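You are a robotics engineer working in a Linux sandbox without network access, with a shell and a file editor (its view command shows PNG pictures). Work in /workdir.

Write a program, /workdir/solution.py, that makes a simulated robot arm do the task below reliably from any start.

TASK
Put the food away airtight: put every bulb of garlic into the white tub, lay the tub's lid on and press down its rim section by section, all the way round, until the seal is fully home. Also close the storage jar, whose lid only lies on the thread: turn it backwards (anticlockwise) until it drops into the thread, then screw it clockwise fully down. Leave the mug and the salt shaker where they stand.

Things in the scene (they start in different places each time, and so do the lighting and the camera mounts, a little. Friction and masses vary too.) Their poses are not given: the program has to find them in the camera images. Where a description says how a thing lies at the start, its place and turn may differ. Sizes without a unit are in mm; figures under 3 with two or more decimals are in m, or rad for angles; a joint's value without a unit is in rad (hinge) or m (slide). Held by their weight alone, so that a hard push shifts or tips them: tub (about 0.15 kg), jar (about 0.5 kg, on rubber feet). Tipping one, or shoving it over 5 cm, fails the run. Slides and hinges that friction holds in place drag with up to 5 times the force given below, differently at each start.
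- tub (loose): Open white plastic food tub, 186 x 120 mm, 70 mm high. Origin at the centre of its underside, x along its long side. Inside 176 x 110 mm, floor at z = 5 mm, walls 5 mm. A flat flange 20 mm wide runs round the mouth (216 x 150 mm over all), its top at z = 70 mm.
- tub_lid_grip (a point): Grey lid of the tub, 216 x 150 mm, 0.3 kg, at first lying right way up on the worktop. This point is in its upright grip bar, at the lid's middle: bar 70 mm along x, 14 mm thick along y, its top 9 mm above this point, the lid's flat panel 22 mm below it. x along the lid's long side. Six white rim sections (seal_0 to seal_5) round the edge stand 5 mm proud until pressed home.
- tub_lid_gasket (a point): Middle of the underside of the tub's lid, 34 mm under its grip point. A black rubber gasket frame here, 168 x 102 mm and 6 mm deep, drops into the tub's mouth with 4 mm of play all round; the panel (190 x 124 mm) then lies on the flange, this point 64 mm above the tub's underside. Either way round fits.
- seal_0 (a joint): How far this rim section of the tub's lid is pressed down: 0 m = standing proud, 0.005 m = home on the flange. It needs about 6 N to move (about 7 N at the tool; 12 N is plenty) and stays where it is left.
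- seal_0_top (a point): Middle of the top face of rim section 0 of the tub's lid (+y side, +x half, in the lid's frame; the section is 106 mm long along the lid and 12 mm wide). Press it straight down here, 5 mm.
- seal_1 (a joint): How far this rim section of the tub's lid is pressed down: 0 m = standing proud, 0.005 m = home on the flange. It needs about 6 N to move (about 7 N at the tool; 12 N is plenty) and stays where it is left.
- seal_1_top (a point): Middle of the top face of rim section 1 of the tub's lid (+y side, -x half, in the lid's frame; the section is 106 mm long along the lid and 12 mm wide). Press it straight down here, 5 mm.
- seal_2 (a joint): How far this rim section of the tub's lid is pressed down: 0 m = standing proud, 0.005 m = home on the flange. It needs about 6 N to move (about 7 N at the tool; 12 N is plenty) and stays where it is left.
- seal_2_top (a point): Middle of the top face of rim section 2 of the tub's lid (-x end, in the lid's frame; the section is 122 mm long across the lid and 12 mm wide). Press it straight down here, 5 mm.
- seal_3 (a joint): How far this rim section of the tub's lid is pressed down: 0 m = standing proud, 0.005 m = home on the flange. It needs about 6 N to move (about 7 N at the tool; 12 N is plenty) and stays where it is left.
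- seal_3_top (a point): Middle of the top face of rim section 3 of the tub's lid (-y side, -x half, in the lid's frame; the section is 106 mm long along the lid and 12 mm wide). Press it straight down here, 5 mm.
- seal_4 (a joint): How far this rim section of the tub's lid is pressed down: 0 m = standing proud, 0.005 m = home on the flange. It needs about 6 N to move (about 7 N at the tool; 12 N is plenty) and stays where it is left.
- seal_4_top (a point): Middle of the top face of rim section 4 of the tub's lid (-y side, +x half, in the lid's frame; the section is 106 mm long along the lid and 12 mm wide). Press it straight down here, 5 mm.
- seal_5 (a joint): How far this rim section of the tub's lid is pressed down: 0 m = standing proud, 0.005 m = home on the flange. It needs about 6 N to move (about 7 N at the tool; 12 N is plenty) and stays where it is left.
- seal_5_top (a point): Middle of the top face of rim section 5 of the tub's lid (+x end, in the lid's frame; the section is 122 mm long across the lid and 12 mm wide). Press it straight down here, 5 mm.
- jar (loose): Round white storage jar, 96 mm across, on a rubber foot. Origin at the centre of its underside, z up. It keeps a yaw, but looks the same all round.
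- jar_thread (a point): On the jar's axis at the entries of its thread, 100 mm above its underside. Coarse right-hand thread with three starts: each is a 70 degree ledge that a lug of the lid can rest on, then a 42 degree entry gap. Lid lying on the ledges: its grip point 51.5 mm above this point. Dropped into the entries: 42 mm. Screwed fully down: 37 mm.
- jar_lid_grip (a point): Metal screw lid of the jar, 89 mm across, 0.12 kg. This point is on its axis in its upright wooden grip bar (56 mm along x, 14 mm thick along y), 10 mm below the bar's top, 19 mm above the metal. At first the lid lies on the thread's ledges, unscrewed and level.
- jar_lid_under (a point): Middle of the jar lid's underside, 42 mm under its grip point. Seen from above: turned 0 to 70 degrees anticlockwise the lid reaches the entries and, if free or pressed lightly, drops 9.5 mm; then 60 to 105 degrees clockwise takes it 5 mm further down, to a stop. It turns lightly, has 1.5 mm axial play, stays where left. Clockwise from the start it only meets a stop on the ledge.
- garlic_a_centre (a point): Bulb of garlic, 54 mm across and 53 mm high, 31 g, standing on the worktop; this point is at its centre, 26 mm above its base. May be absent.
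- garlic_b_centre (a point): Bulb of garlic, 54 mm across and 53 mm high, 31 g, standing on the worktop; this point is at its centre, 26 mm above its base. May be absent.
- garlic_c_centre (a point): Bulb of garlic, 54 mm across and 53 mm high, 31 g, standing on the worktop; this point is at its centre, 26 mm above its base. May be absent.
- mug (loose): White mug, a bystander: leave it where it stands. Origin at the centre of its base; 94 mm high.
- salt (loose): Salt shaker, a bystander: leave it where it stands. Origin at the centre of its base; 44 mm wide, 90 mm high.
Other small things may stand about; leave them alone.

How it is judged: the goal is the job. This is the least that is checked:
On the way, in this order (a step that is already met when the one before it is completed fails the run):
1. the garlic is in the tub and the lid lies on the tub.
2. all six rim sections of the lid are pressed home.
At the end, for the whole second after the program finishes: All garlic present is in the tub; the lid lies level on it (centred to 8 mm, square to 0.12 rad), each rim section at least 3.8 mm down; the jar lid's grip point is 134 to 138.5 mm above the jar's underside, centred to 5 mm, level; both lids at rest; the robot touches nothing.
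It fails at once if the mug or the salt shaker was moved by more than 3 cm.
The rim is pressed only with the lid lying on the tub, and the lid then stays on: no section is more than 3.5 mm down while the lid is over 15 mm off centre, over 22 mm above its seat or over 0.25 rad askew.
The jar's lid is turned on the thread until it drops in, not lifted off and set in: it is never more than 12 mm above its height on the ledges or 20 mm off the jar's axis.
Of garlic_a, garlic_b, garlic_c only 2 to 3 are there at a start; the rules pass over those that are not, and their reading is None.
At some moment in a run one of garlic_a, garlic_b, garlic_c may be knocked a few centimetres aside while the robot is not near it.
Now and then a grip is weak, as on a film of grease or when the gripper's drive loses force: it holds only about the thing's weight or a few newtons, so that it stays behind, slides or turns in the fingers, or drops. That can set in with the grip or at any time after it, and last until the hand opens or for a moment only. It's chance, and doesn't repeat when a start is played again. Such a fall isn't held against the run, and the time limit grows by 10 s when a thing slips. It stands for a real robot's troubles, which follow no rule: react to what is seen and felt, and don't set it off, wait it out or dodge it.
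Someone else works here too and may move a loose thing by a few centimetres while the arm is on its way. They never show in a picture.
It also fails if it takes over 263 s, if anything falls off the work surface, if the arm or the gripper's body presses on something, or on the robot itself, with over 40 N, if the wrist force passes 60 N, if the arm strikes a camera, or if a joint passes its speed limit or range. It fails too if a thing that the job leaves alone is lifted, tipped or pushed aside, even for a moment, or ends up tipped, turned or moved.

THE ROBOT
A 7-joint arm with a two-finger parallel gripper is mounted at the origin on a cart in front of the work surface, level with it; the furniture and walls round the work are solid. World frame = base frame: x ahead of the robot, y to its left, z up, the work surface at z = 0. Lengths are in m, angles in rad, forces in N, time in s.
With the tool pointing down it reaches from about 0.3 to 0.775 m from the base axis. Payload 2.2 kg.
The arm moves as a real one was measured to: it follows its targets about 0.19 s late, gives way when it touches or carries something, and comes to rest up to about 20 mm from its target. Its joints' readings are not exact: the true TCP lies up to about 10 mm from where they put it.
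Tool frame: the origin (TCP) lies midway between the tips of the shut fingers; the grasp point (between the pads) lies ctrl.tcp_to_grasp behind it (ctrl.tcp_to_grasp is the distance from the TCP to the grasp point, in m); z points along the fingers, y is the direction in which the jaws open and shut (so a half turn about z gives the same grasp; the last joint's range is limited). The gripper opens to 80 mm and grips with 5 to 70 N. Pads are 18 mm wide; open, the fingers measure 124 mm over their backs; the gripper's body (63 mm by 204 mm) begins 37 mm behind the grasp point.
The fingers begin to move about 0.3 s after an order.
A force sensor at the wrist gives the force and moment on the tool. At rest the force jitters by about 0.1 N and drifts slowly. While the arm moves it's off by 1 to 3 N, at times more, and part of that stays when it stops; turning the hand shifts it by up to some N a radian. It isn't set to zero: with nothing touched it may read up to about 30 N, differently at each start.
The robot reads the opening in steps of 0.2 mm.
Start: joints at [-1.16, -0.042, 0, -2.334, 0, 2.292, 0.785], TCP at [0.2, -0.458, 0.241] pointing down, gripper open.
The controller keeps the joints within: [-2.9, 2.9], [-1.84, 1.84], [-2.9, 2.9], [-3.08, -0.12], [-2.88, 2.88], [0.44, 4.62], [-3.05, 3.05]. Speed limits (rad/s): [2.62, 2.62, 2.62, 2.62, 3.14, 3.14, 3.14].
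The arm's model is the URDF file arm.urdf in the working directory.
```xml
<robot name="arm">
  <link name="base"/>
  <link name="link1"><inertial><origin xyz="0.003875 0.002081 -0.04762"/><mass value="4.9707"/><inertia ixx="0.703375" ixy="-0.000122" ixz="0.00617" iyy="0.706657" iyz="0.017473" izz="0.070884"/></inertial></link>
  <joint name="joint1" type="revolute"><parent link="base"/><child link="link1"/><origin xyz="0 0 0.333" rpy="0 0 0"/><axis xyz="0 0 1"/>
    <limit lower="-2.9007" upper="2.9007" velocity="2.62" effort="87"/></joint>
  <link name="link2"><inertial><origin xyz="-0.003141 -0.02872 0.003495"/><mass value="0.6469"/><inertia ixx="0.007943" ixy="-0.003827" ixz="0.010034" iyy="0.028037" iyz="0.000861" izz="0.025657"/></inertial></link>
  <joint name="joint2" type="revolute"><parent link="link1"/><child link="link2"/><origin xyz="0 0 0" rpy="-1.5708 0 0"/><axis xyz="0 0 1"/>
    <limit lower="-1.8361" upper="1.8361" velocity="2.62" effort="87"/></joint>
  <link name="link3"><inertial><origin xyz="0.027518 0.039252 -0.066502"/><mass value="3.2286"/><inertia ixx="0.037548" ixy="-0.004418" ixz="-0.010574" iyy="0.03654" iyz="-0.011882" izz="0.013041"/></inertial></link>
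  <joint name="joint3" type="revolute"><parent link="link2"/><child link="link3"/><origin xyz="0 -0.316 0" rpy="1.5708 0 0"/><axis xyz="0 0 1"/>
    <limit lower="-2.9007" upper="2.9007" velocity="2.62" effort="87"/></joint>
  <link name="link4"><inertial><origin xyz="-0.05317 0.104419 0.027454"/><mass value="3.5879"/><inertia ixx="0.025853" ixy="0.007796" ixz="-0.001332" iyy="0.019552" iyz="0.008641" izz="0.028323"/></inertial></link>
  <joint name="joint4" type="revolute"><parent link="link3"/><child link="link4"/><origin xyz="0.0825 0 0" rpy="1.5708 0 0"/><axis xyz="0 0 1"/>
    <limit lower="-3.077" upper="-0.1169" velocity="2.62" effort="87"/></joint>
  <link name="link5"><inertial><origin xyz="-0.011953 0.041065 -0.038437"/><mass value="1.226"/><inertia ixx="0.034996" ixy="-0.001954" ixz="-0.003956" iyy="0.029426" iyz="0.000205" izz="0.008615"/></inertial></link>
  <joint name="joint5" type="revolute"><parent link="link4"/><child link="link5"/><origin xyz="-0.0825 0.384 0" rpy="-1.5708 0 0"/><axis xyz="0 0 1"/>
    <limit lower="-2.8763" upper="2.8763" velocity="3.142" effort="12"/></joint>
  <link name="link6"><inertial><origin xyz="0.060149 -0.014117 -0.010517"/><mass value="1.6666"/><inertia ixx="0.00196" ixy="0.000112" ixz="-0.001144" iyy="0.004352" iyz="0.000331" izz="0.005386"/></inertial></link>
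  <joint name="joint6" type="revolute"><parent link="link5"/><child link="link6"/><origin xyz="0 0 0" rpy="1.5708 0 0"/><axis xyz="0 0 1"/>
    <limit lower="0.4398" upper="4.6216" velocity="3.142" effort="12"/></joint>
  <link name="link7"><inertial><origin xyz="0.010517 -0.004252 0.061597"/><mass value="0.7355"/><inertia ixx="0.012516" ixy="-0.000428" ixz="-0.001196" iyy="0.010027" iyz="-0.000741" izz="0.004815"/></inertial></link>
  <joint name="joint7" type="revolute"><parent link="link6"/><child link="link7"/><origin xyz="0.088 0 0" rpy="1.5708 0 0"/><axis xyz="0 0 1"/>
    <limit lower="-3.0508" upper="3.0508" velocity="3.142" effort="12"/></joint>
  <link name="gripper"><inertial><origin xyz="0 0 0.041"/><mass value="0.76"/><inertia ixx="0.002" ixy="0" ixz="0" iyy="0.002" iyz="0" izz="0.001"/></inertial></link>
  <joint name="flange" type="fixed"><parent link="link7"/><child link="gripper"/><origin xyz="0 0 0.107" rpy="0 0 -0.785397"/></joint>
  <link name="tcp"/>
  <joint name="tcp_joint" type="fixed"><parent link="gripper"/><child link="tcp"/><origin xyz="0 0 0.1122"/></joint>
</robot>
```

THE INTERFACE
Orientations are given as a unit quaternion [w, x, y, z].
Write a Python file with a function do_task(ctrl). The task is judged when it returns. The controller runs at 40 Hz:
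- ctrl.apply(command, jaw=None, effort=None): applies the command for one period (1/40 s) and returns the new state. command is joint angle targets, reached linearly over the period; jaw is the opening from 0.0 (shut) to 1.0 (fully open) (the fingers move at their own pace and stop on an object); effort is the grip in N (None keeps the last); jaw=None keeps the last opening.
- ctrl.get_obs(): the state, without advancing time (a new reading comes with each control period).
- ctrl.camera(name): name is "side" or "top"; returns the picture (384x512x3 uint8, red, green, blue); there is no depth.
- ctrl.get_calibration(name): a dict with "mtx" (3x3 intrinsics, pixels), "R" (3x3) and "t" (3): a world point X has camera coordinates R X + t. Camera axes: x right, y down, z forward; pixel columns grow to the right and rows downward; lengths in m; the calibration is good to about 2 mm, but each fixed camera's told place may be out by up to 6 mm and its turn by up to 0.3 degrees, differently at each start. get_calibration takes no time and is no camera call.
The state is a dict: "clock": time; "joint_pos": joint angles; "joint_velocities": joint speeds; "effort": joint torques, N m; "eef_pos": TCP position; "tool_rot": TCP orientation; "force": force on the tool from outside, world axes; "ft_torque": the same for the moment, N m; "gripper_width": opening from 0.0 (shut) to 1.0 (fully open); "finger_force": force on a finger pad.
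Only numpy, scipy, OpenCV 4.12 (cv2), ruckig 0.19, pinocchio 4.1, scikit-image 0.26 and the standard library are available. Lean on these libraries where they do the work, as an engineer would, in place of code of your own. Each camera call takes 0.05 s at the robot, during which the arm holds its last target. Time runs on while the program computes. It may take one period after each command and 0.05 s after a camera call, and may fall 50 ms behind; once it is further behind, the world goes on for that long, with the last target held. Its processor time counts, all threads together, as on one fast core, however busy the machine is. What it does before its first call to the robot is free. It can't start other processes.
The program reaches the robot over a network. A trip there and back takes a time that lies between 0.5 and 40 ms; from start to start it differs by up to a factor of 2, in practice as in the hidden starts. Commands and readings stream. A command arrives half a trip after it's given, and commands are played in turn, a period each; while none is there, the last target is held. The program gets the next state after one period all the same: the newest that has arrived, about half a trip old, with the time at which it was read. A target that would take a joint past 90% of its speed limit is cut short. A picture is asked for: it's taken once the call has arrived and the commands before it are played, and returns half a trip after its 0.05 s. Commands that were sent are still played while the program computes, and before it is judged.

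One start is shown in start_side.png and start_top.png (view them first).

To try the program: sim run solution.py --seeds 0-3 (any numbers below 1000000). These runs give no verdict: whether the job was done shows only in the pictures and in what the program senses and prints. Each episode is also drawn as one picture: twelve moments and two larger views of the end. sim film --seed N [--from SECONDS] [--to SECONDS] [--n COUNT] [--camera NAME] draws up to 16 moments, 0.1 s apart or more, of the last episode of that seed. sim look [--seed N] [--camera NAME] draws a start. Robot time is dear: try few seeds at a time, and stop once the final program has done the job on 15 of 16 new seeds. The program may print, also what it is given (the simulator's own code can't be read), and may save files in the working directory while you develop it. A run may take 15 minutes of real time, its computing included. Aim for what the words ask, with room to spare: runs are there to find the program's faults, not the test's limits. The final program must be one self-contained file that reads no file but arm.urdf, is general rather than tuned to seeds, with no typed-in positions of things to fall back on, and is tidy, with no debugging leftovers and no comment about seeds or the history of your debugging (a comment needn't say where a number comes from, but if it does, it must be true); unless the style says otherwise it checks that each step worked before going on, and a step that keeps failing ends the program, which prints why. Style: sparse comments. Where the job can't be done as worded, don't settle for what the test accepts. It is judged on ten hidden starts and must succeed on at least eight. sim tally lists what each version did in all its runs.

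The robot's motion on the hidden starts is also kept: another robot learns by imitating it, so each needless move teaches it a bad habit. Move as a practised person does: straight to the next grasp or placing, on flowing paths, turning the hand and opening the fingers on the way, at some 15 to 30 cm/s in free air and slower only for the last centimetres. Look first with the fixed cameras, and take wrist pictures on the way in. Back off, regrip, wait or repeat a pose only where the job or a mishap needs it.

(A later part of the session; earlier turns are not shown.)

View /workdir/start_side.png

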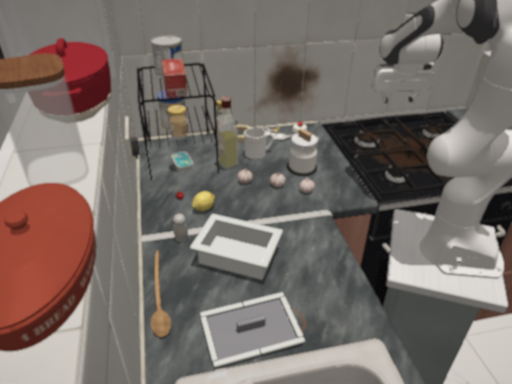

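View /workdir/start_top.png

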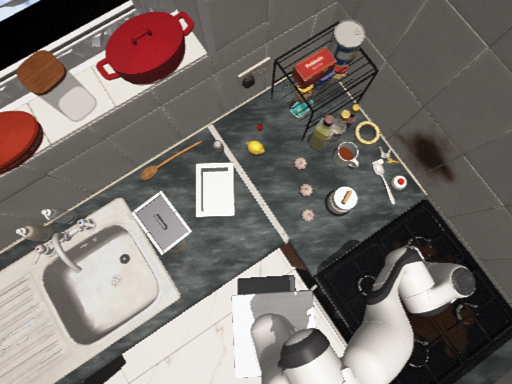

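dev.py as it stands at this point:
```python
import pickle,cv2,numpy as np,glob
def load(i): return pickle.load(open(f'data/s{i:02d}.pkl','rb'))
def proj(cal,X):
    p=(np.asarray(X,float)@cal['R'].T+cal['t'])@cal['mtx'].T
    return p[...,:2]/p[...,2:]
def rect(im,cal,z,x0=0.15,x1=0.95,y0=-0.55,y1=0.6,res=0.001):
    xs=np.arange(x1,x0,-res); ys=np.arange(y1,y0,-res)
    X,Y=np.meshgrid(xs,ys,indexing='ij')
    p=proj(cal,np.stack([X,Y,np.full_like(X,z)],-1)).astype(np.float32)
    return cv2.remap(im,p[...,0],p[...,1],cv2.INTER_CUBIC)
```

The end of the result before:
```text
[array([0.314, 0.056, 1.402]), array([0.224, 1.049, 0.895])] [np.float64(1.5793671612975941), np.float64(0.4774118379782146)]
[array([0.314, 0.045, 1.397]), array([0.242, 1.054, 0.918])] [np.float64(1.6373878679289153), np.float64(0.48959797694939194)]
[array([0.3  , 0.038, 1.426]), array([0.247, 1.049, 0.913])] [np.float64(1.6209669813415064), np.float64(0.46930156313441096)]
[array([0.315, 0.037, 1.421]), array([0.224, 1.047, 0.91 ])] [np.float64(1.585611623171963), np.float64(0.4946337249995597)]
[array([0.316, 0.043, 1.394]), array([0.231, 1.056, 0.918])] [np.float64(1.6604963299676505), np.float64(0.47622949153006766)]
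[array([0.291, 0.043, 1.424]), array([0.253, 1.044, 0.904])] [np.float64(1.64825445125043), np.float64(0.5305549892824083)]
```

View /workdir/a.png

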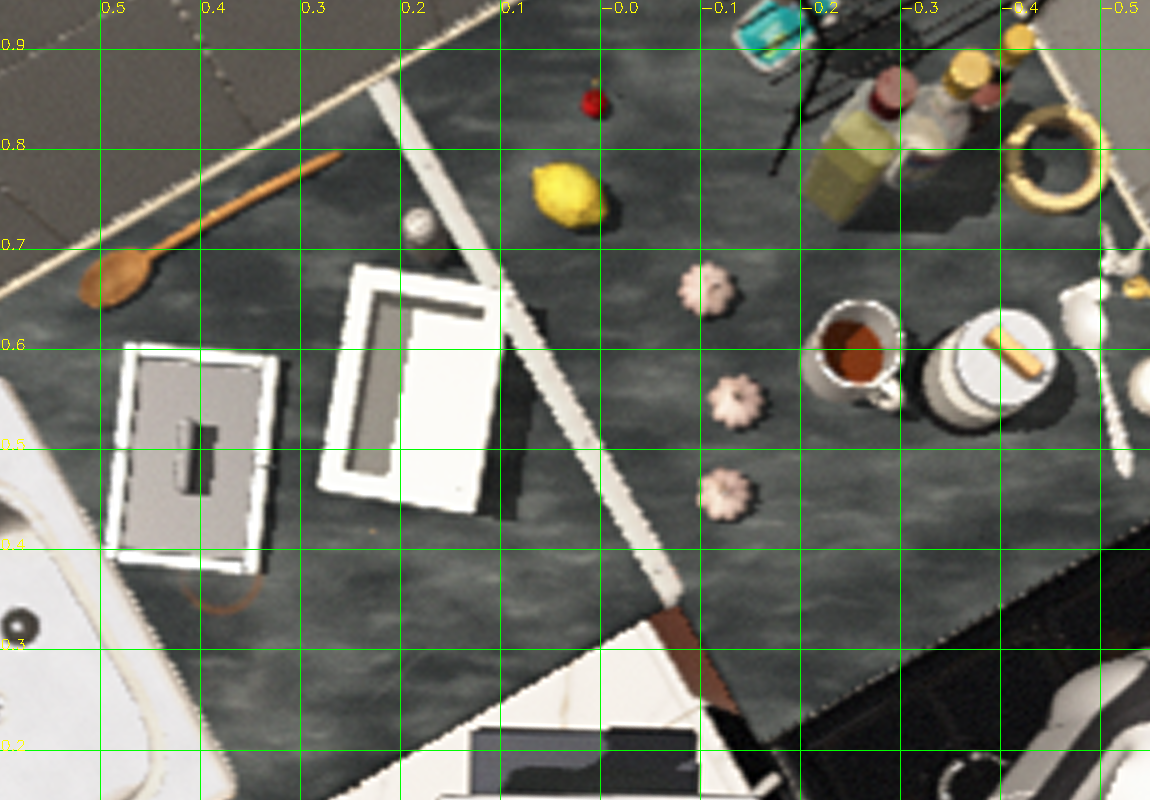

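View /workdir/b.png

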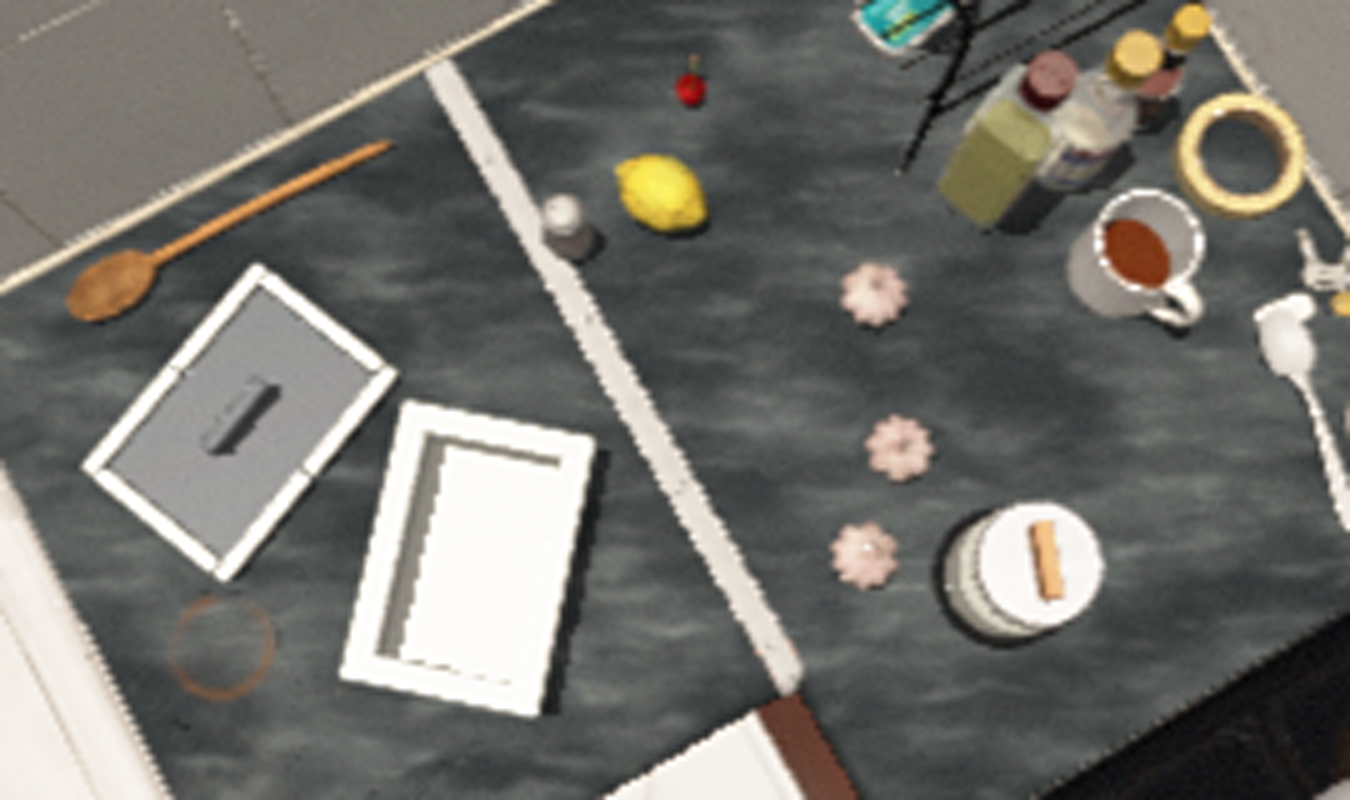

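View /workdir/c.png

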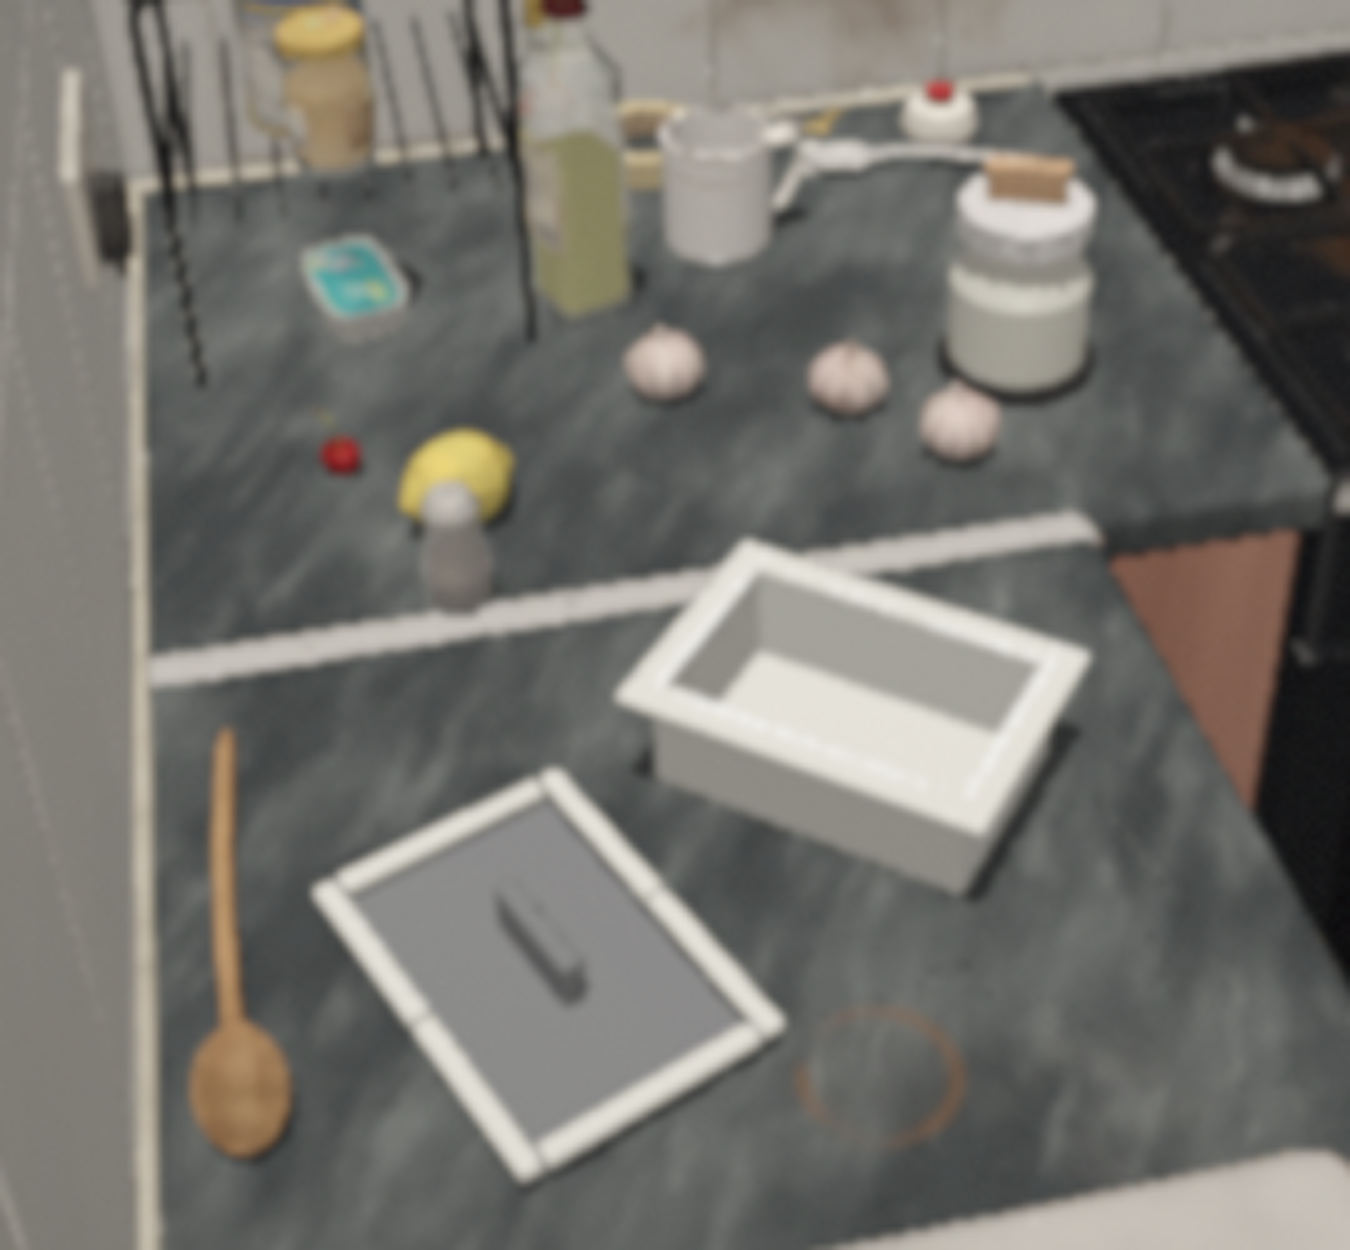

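```bash
cd /workdir; mkdir -p logs; cat > ex1.py <<'E'
import numpy as np, pickle, pinocchio as pin
M=pin.buildModelFromUrdf('arm.urdf'); D=M.createData(); F=M.getFrameId('tcp')
def down(y):
    c,s=np.cos(y),np.sin(y); return np.array([[c,s,0],[s,-c,0],[0,0,-1.]])
def ik(q,p,R):
    q=q.copy()
    for _ in range(4):
        J=pin.computeFrameJacobian(M,D,q,F,pin.LOCAL_WORLD_ALIGNED); pin.framesForwardKinematics(M,D,q); T=D.oMf[F]
        e=np.r_[p-T.translation,pin.log3(R@T.rotation.T),-q[2]]
        q+=np.linalg.solve(np.vstack([J,np.eye(7)[2]]),e)
    return q
def do_task(ctrl):
    o=ctrl.get_obs(); q=np.array([-1.16,-0.042,0,-2.334,0,2.292,0.785]); x=np.r_[o['eef_pos'],-1.16]
    log=[];pics=[]
    way=[((.45,-.27,.20,0),1.5,.5),((.55,-.1,.12,0),1.2,1),((.55,-.1,.12,1.57),1.2,1),((.5,.15,.13,0),1.2,.7),((.55,.33,.09,.8),1.2,.4),((.55,.33,.08,.8),1.5,0),((.57,.33,.08,.8),2,0),((.57,.31,.08,.8),2,0),((.57,.31,.10,.8),2,0)]
    for w,T,jaw in way:
        w=np.array(w); n=int(T*40)
        for i in range(1,n+33):
            s=min(i/n,1); s=s**3*(10-15*s+6*s*s); y=x+(w-x)*s
            q=ik(q,y[:3],down(y[3])); o=ctrl.apply(q,jaw=jaw); log.append((q,y,o))
        x=w
        pics.append((o,ctrl.camera('side'),ctrl.camera('top')))
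    pickle.dump((log,pics,{n:ctrl.get_calibration(n) for n in('side','top')}),open('logs/ex1.pkl','wb'))
E
sim run ex1.py --seeds 0; python - <<'E'
import pickle,numpy as np,cv2
from dev import *
np.set_printoptions(precision=4,suppress=True,linewidth=200)
log,pics,cal=pickle.load(open('logs/ex1.pkl','rb'))
for q,y,o in log[::8]: print('%.2f'%o['clock'],y,np.round((o['eef_pos']-y[:3])*1e3,1),np.round((o['joint_pos']-q)*1e3,1),np.round(o['force'],1),round(o['gripper_width'],2))
rows=[]
for n,k in(('side',1),('top',2)):
    r=[]
    for p in pics[:6]:
        u=proj(cal[n],p[0]['eef_pos']); c=np.round(u).astype(int)
        im=cv2.resize(p[k][c[1]-60:c[1]+30,c[0]-50:c[0]+50,::-1],None,fx=5,fy=5,interpolation=cv2.INTER_CUBIC)
        cv2.circle(im,tuple(((u-c+[50.5,60.5])*5).astype(int)),3,(0,0,255),-1); r.append(im)
    rows+= [np.hstack(r[:3]),np.hstack(r[3:])]
cv2.imwrite('a.png',np.vstack(rows))
E
```

View /workdir/a.png

```text
seed 0: ran (23.84 s)
  peaks (forces smoothed over 0.04 s; joint_speed as a share of its limit): {'wrist_N': 1.95, 'joint_speed': 0.7}
seed 0 drawn, picture: /workdir/pics/film_21_0.png
1 run
0.01 [ 0.1996 -0.4582  0.2405 -1.1599] [-0. -0.  0.] [-0.1  0.7  0.1  1.2  0.  -1.9  0. ] [  3.    6.2 -10.3] 1.0
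0.21 [ 0.2063 -0.4532  0.2394 -1.1291] [-6.7 -5.   1.1] [-16.4   4.2   0.1   8.5   0.   -5.7  14.6] [  3.1   6.3 -10.2] 1.0
0.41 [ 0.2351 -0.4316  0.2348 -0.9956] [-31.  -23.4   4.5] [-77.2  14.9   0.1  32.1   0.  -21.5  71.8] [ 1.4  5.4 -9.7] 0.93
0.61 [ 0.2864 -0.393   0.2265 -0.7579] [-55.5 -43.5   7.3] [-143.3   15.3    0.1   43.7    0.   -42.6  127.7] [  0.3   5.9 -10.2] 0.69
0.81 [ 0.3481 -0.3466  0.2165 -0.472 ] [-65.8 -52.6   9.5] [-172.6  -15.8    0.7   13.3    0.   -44.5  163.5] [ -0.2   5.2 -10.9] 0.51
1.01 [ 0.4035 -0.305   0.2075 -0.2155] [-60.1 -44.1  11.4] [-149.1  -59.3    2.9  -36.9    0.   -32.5  169.7] [  3.2   6.5 -10.7] 0.5
1.21 [ 0.4385 -0.2786  0.2019 -0.0533] [-44. -22.   7.] [-89.2 -72.    4.1 -69.7   0.   -9.3 136.9] [  3.1   8.1 -11.1] 0.5
1.41 [ 0.4497 -0.2702  0.2    -0.0013] [-20.4  -1.6   2.1] [-27.5 -43.8   4.2 -49.6   0.   -1.9  78.4] [  1.5   7.3 -11.2] 0.5
1.61 [ 0.45 -0.27  0.2   0.  ] [-6.6  6.3 -1.5] [ -0.4 -16.6   4.2 -24.3   0.   -1.7  38.6] [  1.5   6.5 -10.1] 0.5
1.81 [ 0.45 -0.27  0.2   0.  ] [-5.   5.4 -2.1] [  0.1 -10.9   3.8 -18.5   0.   -1.7  26.4] [  0.9   5.6 -10.6] 0.5
2.01 [ 0.45 -0.27  0.2   0.  ] [-4.8  5.3 -1.9] [  0.1 -10.9   3.8 -17.9   0.   -1.7  24.5] [  1.    5.4 -10.4] 0.5
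2.21 [ 0.45 -0.27  0.2   0.  ] [-4.8  5.3 -1.9] [  0.1 -10.9   3.8 -17.9   0.   -1.7  24.2] [  0.7   5.5 -10.4] 0.5
2.58 [ 0.451  -0.2684  0.1992  0.    ] [-5.8  3.7 -1.1] [ -3.5 -12.2   3.8 -17.4   0.   -3.6  20.5] [  1.1   5.5 -10.6] 0.5
2.78 [ 0.4627 -0.2485  0.1899  0.    ] [-17.2 -15.8   8.1] [-46.5 -29.7   3.8 -12.6   0.  -26.3 -23.5] [  1.1   5.  -10.9] 0.5
2.98 [ 0.4884 -0.2047  0.1693  0.    ] [-34.  -46.4  23.1] [-111.8  -66.9    3.8  -17.3    0.   -57.6 -112.5] [ 0.3  3.1 -9.4] 0.69
3.18 [ 0.519  -0.1527  0.1448  0.    ] [-40.5 -57.4  29.3] [-131.5 -101.     3.8  -49.6    0.   -57.7 -143.5] [  0.6   4.  -10.7] 0.93
3.38 [ 0.5417 -0.1141  0.1266  0.    ] [-34.8 -40.8  22.5] [ -92.9  -99.5    3.8  -75.1    0.   -31.8 -110. ] [  0.6   5.4 -11.4] 1.0
3.58 [ 0.5498 -0.1004  0.1202  0.    ] [-19.7 -12.2   8.5] [-32.8 -53.6   3.8 -53.4   0.  -10.2 -52.5] [  1.3   6.1 -10.8] 1.0
3.78 [ 0.55 -0.1   0.12  0.  ] [-8.9  2.9 -1.4] [ -1.9 -14.3   3.8 -24.1   0.   -2.9 -21.4] [  1.2   5.6 -10.3] 1.0
3.98 [ 0.55 -0.1   0.12  0.  ] [-6.6  1.6 -1.9] [ -1.3  -7.9   1.8 -16.2   0.   -2.9 -20.2] [  0.7   5.3 -10.1] 1.0
4.18 [ 0.55 -0.1   0.12  0.  ] [-6.1  1.  -1.5] [ -1.3  -7.9   1.1 -15.    0.   -2.9 -20.2] [  0.9   5.3 -10.5] 1.0
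4.38 [ 0.55 -0.1   0.12  0.  ] [-6.1  1.  -1.5] [ -1.3  -7.9   1.1 -15.    0.   -2.9 -20.2] [  0.9   5.3 -10.4] 1.0
4.75 [ 0.55   -0.1     0.12    0.0151] [-6.1  1.  -1.5] [ -1.3  -7.9   1.1 -15.    0.   -2.9  -5.1] [  0.9   5.3 -10.2] 1.0
4.95 [ 0.55   -0.1     0.12    0.1989] [-6.1  1.  -1.5] [ -1.3  -7.9   1.1 -15.    0.   -2.9 176.2] [  0.9   5.5 -10.3] 1.0
5.15 [ 0.55   -0.1     0.12    0.6029] [-6.1  1.  -1.5] [ -1.3  -7.9   1.1 -15.    0.   -2.9 430.1] [ -0.9   4.4 -11.6] 1.0
5.35 [ 0.55   -0.1     0.12    1.0829] [-6.1  1.  -1.5] [ -1.3  -7.9   1.1 -15.    0.   -2.9 548.9] [ 0.8  4.3 -9.5] 1.0
5.55 [ 0.55 -0.1   0.12  1.44] [-6.1  1.  -1.5] [ -1.3  -7.9   1.1 -15.    0.   -2.9 495.6] [ 0.6  3.7 -9. ] 1.0
5.75 [ 0.55   -0.1     0.12    1.5665] [-6.1  1.  -1.5] [ -1.3  -7.9   1.1 -15.    0.   -2.9 233. ] [ 1.3  1.8 -9.9] 1.0
5.95 [ 0.55 -0.1   0.12  1.57] [-6.1  1.  -1.5] [ -1.3  -7.9   1.1 -15.    0.   -2.9  61.5] [  2.    2.3 -10.1] 1.0
6.15 [ 0.55 -0.1   0.12  1.57] [-6.1  1.  -1.5] [ -1.3  -7.9   1.1 -15.    0.   -2.9  27.8] [  1.4   2.4 -10.4] 1.0
6.35 [ 0.55 -0.1   0.12  1.57] [-6.1  1.  -1.5] [ -1.3  -7.9   1.1 -15.    0.   -2.9  22.5] [  1.5   2.4 -10.4] 1.0
6.55 [ 0.55 -0.1   0.12  1.57] [-6.1  1.  -1.5] [ -1.3  -7.9   1.1 -15.    0.   -2.9  21.7] [  1.5   2.3 -10.4] 1.0
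6.92 [ 0.5495 -0.0976  0.1201  1.5549] [-5.7 -1.4 -1.6] [ -5.4  -5.7   1.1 -11.7   0.   -4.    2.4] [  1.4   2.5 -10.6] 1.0
7.12 [ 0.5437 -0.0683  0.1213  1.3711] [  0.3 -29.8  -2.7] [ -54.6   20.     1.1   25.7    0.   -15.7 -228.1] [ 1.1  1.8 -9.9] 1.0
7.33 [ 0.5308 -0.004   0.1238  0.9671] [ 14.5 -73.7  -6.8] [-135.2   64.3    1.1   83.1    0.   -32.6 -558.7] [  2.8   1.3 -10.2] 0.82
7.53 [0.5155 0.0724 0.1269 0.4871] [ 24.8 -87.8 -13.2] [-169.8   80.4    1.7   86.4    0.   -25.9 -785.5] [  1.4   3.5 -11. ] 0.7
7.72 [0.5041 0.1293 0.1292 0.13  ] [ 22.6 -67.9 -12.3] [-138.5   55.7    3.3   49.4    0.   -13.2 -826.6] [ -0.6   5.1 -11.4] 0.7
7.92 [0.5001 0.1494 0.13   0.0035] [ 10.8 -21.6  -8.2] [ -49.2   33.6    3.7   27.9    0.    -9.4 -558.6] [-0.3  8.5 -7.9] 0.7
8.12 [0.5  0.15 0.13 0.  ] [ 2.8  5.7 -6.6] [   4.9   28.6    3.7   25.     0.    -9.3 -151.3] [-0.4  6.2 -9.7] 0.7
8.32 [0.5  0.15 0.13 0.  ] [ 3.1  3.5 -6.9] [  6.1  28.5  -1.3  24.1   0.   -9.3 -39.2] [  1.    4.3 -10. ] 0.7
8.53 [0.5  0.15 0.13 0.  ] [ 3.6  1.8 -6.9] [  6.1  28.5  -4.5  24.1   0.   -9.3 -23.6] [  0.8   5.4 -10.4] 0.7
8.72 [0.5  0.15 0.13 0.  ] [ 3.6  1.8 -6.9] [  6.1  28.5  -4.5  24.1   0.   -9.3 -20.6] [  1.    5.4 -10.4] 0.7
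9.09 [0.5005 0.1517 0.1296 0.0077] [ 3.1  0.  -6.5] [  3.2  25.5  -4.5  20.8   0.   -9.  -15.3] [  0.8   5.4 -10.3] 0.7
9.29 [0.5063 0.1728 0.1249 0.1014] [ -2.8 -20.9  -1.8] [-31.  -12.3  -4.5 -21.6   0.   -4.5  43.8] [  1.2   4.8 -10.6] 0.7
9.49 [0.5192 0.2191 0.1146 0.3072] [-17.4 -53.9   9.2] [ -76.5  -96.2   -4.5 -119.6    0.    12.8  147.7] [-0.8  4.  -9.5] 0.52
9.69 [0.5345 0.2742 0.1024 0.5518] [-25.3 -66.2  19.1] [ -82.5 -157.1   -3.4 -198.4    0.    46.7  203.8] [ 1.1  3.8 -9.8] 0.4
9.89 [0.5459 0.3151 0.0933 0.7338] [-22.9 -51.1  16.3] [ -53.8 -142.5   -2.1 -198.1    0.    74.7  182.9] [ -1.    4.9 -11.1] 0.4
10.09 [0.5499 0.3296 0.0901 0.7982] [-14.9 -21.1   5.6] [ -14.7  -73.4   -2.  -117.1    0.    61.7  101.3] [  1.4   4.8 -10.6] 0.4
10.29 [0.55 0.33 0.09 0.8 ] [-7.2 -2.4 -2.5] [  4.7 -18.7  -2.  -46.4   0.   43.8  41.5] [  0.7   4.  -10.4] 0.4
10.49 [0.55 0.33 0.09 0.8 ] [-4.1 -0.3 -3.6] [  5.1  -7.4  -2.1 -29.6   0.   37.6  26.5] [  0.7   3.4 -10.5] 0.4
10.69 [0.55 0.33 0.09 0.8 ] [-3.6  0.  -2.9] [  5.1  -7.4  -2.1 -27.3   0.   35.5  24.1] [  0.6   3.7 -10.1] 0.4
10.89 [0.55 0.33 0.09 0.8 ] [-3.6  0.  -2.9] [  5.1  -7.4  -2.1 -27.2   0.   35.3  23.7] [  0.5   3.6 -10.2] 0.4
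11.27 [0.55   0.33   0.0899 0.8   ] [-3.6  0.  -2.8] [  5.1  -7.5  -2.1 -27.2   0.   35.2  23.7] [  0.5   3.7 -10.3] 0.4
11.47 [0.55   0.33   0.0893 0.8   ] [-3.6  0.  -2.2] [  5.1  -8.8  -2.1 -27.3   0.   34.1  23.6] [  0.4   3.7 -10.5] 0.4
11.67 [0.55   0.33   0.0876 0.8   ] [-3.6  0.  -0.6] [  5.1 -11.9  -2.1 -27.7   0.   31.2  23.7] [  0.4   3.5 -10.2] 0.22
11.87 [0.55   0.33   0.0853 0.8   ] [-3.9 -0.2  0.8] [  5.1 -14.8  -2.1 -28.2   0.   27.2  23.7] [  0.2   3.5 -10.2] 0.01
12.07 [0.55   0.33   0.0829 0.8   ] [-4.6 -0.6  1. ] [  5.1 -16.1  -2.1 -28.7   0.   23.1  23.6] [  0.8   3.5 -10.4] 0.0
12.27 [0.55  0.33  0.081 0.8  ] [-5.2 -1.   0.5] [  5.1 -15.5  -2.1 -28.3   0.   20.   23.7] [  0.5   3.7 -10.3] 0.0
12.47 [0.55   0.33   0.0801 0.8   ] [-5.4 -1.1 -0.4] [  5.1 -13.4  -2.1 -27.1   0.   18.5  23.7] [  0.4   4.1 -10.2] 0.0
12.67 [0.55 0.33 0.08 0.8 ] [-5.5 -1.1 -1.3] [  5.1 -11.4  -2.1 -26.    0.   18.2  23.7] [  0.4   3.6 -10.3] 0.0
12.87 [0.55 0.33 0.08 0.8 ] [-5.4 -1.1 -1.4] [  5.1 -10.9  -2.1 -25.5   0.   18.2  23.7] [  0.6   3.7 -10.2] 0.0
13.07 [0.55 0.33 0.08 0.8 ] [-5.3 -1.1 -1.4] [  5.1 -10.9  -2.1 -25.4   0.   18.2  23.6] [  0.8   3.8 -10.2] 0.0
13.27 [0.55 0.33 0.08 0.8 ] [-5.3 -1.1 -1.4] [  5.1 -10.9  -2.1 -25.4   0.   18.2  23.7] [  0.7   3.8 -10.3] 0.0
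13.63 [0.55 0.33 0.08 0.8 ] [-5.3 -1.1 -1.4] [  5.1 -10.9  -2.1 -25.4   0.   18.2  23.7] [  0.7   3.8 -10.1] 0.0
13.83 [0.5502 0.33   0.08   0.8   ] [-5.6 -1.1 -1.4] [  5.3 -11.4  -2.1 -26.3   0.   18.6  23.8] [  0.5   3.7 -10.3] 0.0
14.03 [0.5514 0.33   0.08   0.8   ] [-6.6 -1.  -1.3] [  6.2 -13.6  -2.1 -30.1   0.   20.5  24.7] [  0.5   3.9 -10.2] 0.0
14.23 [0.5536 0.33   0.08   0.8   ] [-8.  -0.5 -1.2] [  7.9 -16.7  -2.1 -35.9   0.   24.3  26.2] [  0.5   3.7 -10.2] 0.0
14.43 [0.5568 0.33   0.08   0.8   ] [-9.4  0.1 -1.2] [ 10.5 -19.7  -2.7 -41.9   0.   29.8  27.7] [  0.5   3.6 -10.8] 0.0
14.63 [0.5605 0.33   0.08   0.8   ] [-9.9  0.5 -1.3] [ 13.4 -21.5  -4.7 -46.5   0.   36.1  28.6] [  0.5   3.3 -10.5] 0.0
14.83 [0.5641 0.33   0.08   0.8   ] [-9.7  0.9 -1.6] [ 15.8 -21.6  -6.7 -48.6   0.   41.7  29.1] [  0.1   3.8 -10.6] 0.0
15.03 [0.5671 0.33   0.08   0.8   ] [-9.   1.1 -1.7] [ 15.9 -20.2  -7.2 -46.9   0.   41.9  28.7] [  0.5   3.5 -10.4] 0.0
15.23 [0.569 0.33  0.08  0.8  ] [-7.7  1.  -1.8] [ 14.8 -17.7  -7.2 -42.4   0.   40.1  27.7] [  0.7   3.6 -10.5] 0.0
15.43 [0.5699 0.33   0.08   0.8   ] [-6.3  1.1 -1.9] [ 13.8 -14.4  -7.2 -36.8   0.   37.8  26.7] [  0.6   3.7 -10.4] 0.0
15.63 [0.57 0.33 0.08 0.8 ] [-5.3  1.2 -2.1] [ 13.2 -11.7  -7.2 -32.4   0.   36.1  26.1] [  0.7   3.6 -10.4] 0.0
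15.83 [0.57 0.33 0.08 0.8 ] [-5.   1.4 -2.2] [ 13.1 -10.7  -7.2 -30.9   0.   35.5  26. ] [  0.6   3.8 -10.3] 0.0
16.03 [0.57 0.33 0.08 0.8 ] [-5.   1.4 -2.2] [ 13.1 -10.6  -7.2 -30.7   0.   35.4  26. ] [  0.6   3.6 -10.3] 0.0
16.23 [0.57 0.33 0.08 0.8 ] [-5.   1.4 -2.2] [ 13.1 -10.6  -7.2 -30.7   0.   35.4  26. ] [  0.6   3.8 -10.4] 0.0
16.61 [0.57 0.33 0.08 0.8 ] [-5.   1.4 -2.1] [ 13.1 -10.6  -7.2 -30.7   0.   35.4  26. ] [  0.6   3.7 -10.5] 0.0
16.81 [0.57   0.3298 0.08   0.8   ] [-5.   1.6 -2.1] [ 13.4 -10.3  -7.2 -30.2   0.   35.1  26.3] [  0.4   3.9 -10.4] 0.0
17.01 [0.57   0.3286 0.08   0.8   ] [-4.9  2.7 -2.1] [ 14.8  -8.9  -7.2 -27.6   0.   34.   27.6] [  0.6   3.6 -10.4] 0.0
17.21 [0.57   0.3264 0.08   0.8   ] [-4.5  4.2 -2.1] [ 16.5  -6.1  -7.2 -22.5   0.   31.7  29.3] [  0.7   3.7 -10.6] 0.0
17.41 [0.57   0.3232 0.08   0.8   ] [-3.5  5.7 -2.1] [ 17.8  -2.1  -7.3 -15.3   0.   28.4  30.6] [  0.6   3.7 -10.7] 0.0
17.61 [0.57   0.3195 0.08   0.8   ] [-2.1  6.9 -2.1] [18.5  2.4 -7.5 -7.   0.  24.7 31.3] [  0.5   4.2 -10.6] 0.0
17.81 [0.57   0.3159 0.08   0.8   ] [-0.5  7.7 -2.1] [18.4  6.8 -7.5  0.9  0.  21.2 31.2] [  0.5   3.7 -10.4] 0.0
18.01 [0.57   0.3129 0.08   0.8   ] [ 1.1  7.8 -2.2] [17.4 10.3 -7.6  7.3  0.  18.3 30.4] [  0.4   3.9 -10.3] 0.0
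18.21 [0.57  0.311 0.08  0.8  ] [ 1.8  7.  -2.8] [15.9 12.7 -7.6  9.9  0.  16.4 28.9] [  0.2   3.6 -10.6] 0.0
18.41 [0.57   0.3101 0.08   0.8   ] [ 1.9  5.9 -3.6] [14.3 13.7 -7.6 10.   0.  15.5 27.3] [  0.6   3.6 -10.1] 0.0
18.61 [0.57 0.31 0.08 0.8 ] [ 2.   5.1 -3.9] [13.3 13.8 -7.6  9.4  0.  15.4 26.3] [  0.5   3.7 -10.3] 0.0
18.81 [0.57 0.31 0.08 0.8 ] [ 2.   5.  -3.9] [13.2 13.8 -7.6  9.3  0.  15.4 26.1] [  0.7   3.8 -10.2] 0.0
19.01 [0.57 0.31 0.08 0.8 ] [ 2.   5.  -3.9] [13.2 13.8 -7.6  9.3  0.  15.4 26.1] [  0.5   3.8 -10.4] 0.0
19.21 [0.57 0.31 0.08 0.8 ] [ 2.   5.  -3.9] [13.2 13.8 -7.6  9.3  0.  15.4 26.1] [  0.6   3.7 -10.4] 0.0
19.57 [0.57 0.31 0.08 0.8 ] [ 2.   5.  -3.9] [13.2 13.8 -7.6  9.3  0.  15.4 26.1] [  0.7   3.8 -10.3] 0.0
19.77 [0.57   0.31   0.0802 0.8   ] [ 2.   5.  -4.2] [13.2 14.3 -7.6  9.3  0.  15.8 26.1] [  0.5   3.8 -10.3] 0.0
19.98 [0.57   0.31   0.0814 0.8   ] [ 2.   5.  -5.3] [13.2 16.5 -7.6  9.6  0.  17.7 26.1] [  0.6   3.6 -10.3] 0.0
20.18 [0.57   0.31   0.0836 0.8   ] [ 2.   5.  -7.5] [13.2 20.8 -7.6 10.2  0.  21.4 26.1] [  0.8   3.8 -10.1] 0.0
20.38 [0.57   0.31   0.0868 0.8   ] [  2.    5.  -10.7] [13.2 26.8 -7.6 10.9  0.  26.8 26. ] [  0.6   3.7 -10.3] 0.0
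20.57 [0.57   0.31   0.0905 0.8   ] [  2.1   5.1 -14. ] [13.2 33.2 -7.6 11.7  0.  33.  26. ] [  0.8   3.7 -10.4] 0.0
20.77 [0.57   0.31   0.0941 0.8   ] [  2.9   5.6 -14.6] [13.2 35.2 -7.6 12.3  0.  37.8 26. ] [  0.2   3.4 -10.4] 0.0
20.98 [0.57   0.31   0.0971 0.8   ] [  3.3   5.8 -13.5] [13.2 33.7 -7.6 12.7  0.  36.7 26. ] [  1.    3.4 -10.7] 0.0
21.18 [0.57  0.31  0.099 0.8  ] [  3.4   5.9 -12.1] [13.2 31.3 -7.6 13.   0.  34.2 26. ] [  0.6   3.5 -10.3] 0.0
21.38 [0.57   0.31   0.0999 0.8   ] [  3.5   5.9 -10.8] [13.2 29.2 -7.6 13.1  0.  31.9 26. ] [  0.4   3.8 -10.1] 0.0
21.57 [0.57 0.31 0.1  0.8 ] [  3.5   6.  -10. ] [13.2 27.7 -7.6 13.1  0.  30.5 26. ] [  0.7   4.  -10.5] 0.0
21.77 [0.57 0.31 0.1  0.8 ] [ 3.5  5.9 -9.9] [13.2 27.5 -7.6 13.1  0.  30.2 26. ] [  0.6   3.7 -10.5] 0.0
21.98 [0.57 0.31 0.1  0.8 ] [ 3.5  5.9 -9.9] [13.2 27.5 -7.6 13.1  0.  30.1 26. ] [  0.7   3.8 -10.4] 0.0
22.18 [0.57 0.31 0.1  0.8 ] [ 3.5  5.9 -9.9] [13.2 27.5 -7.6 13.1  0.  30.1 26. ] [  0.5   3.8 -10.4] 0.0
```

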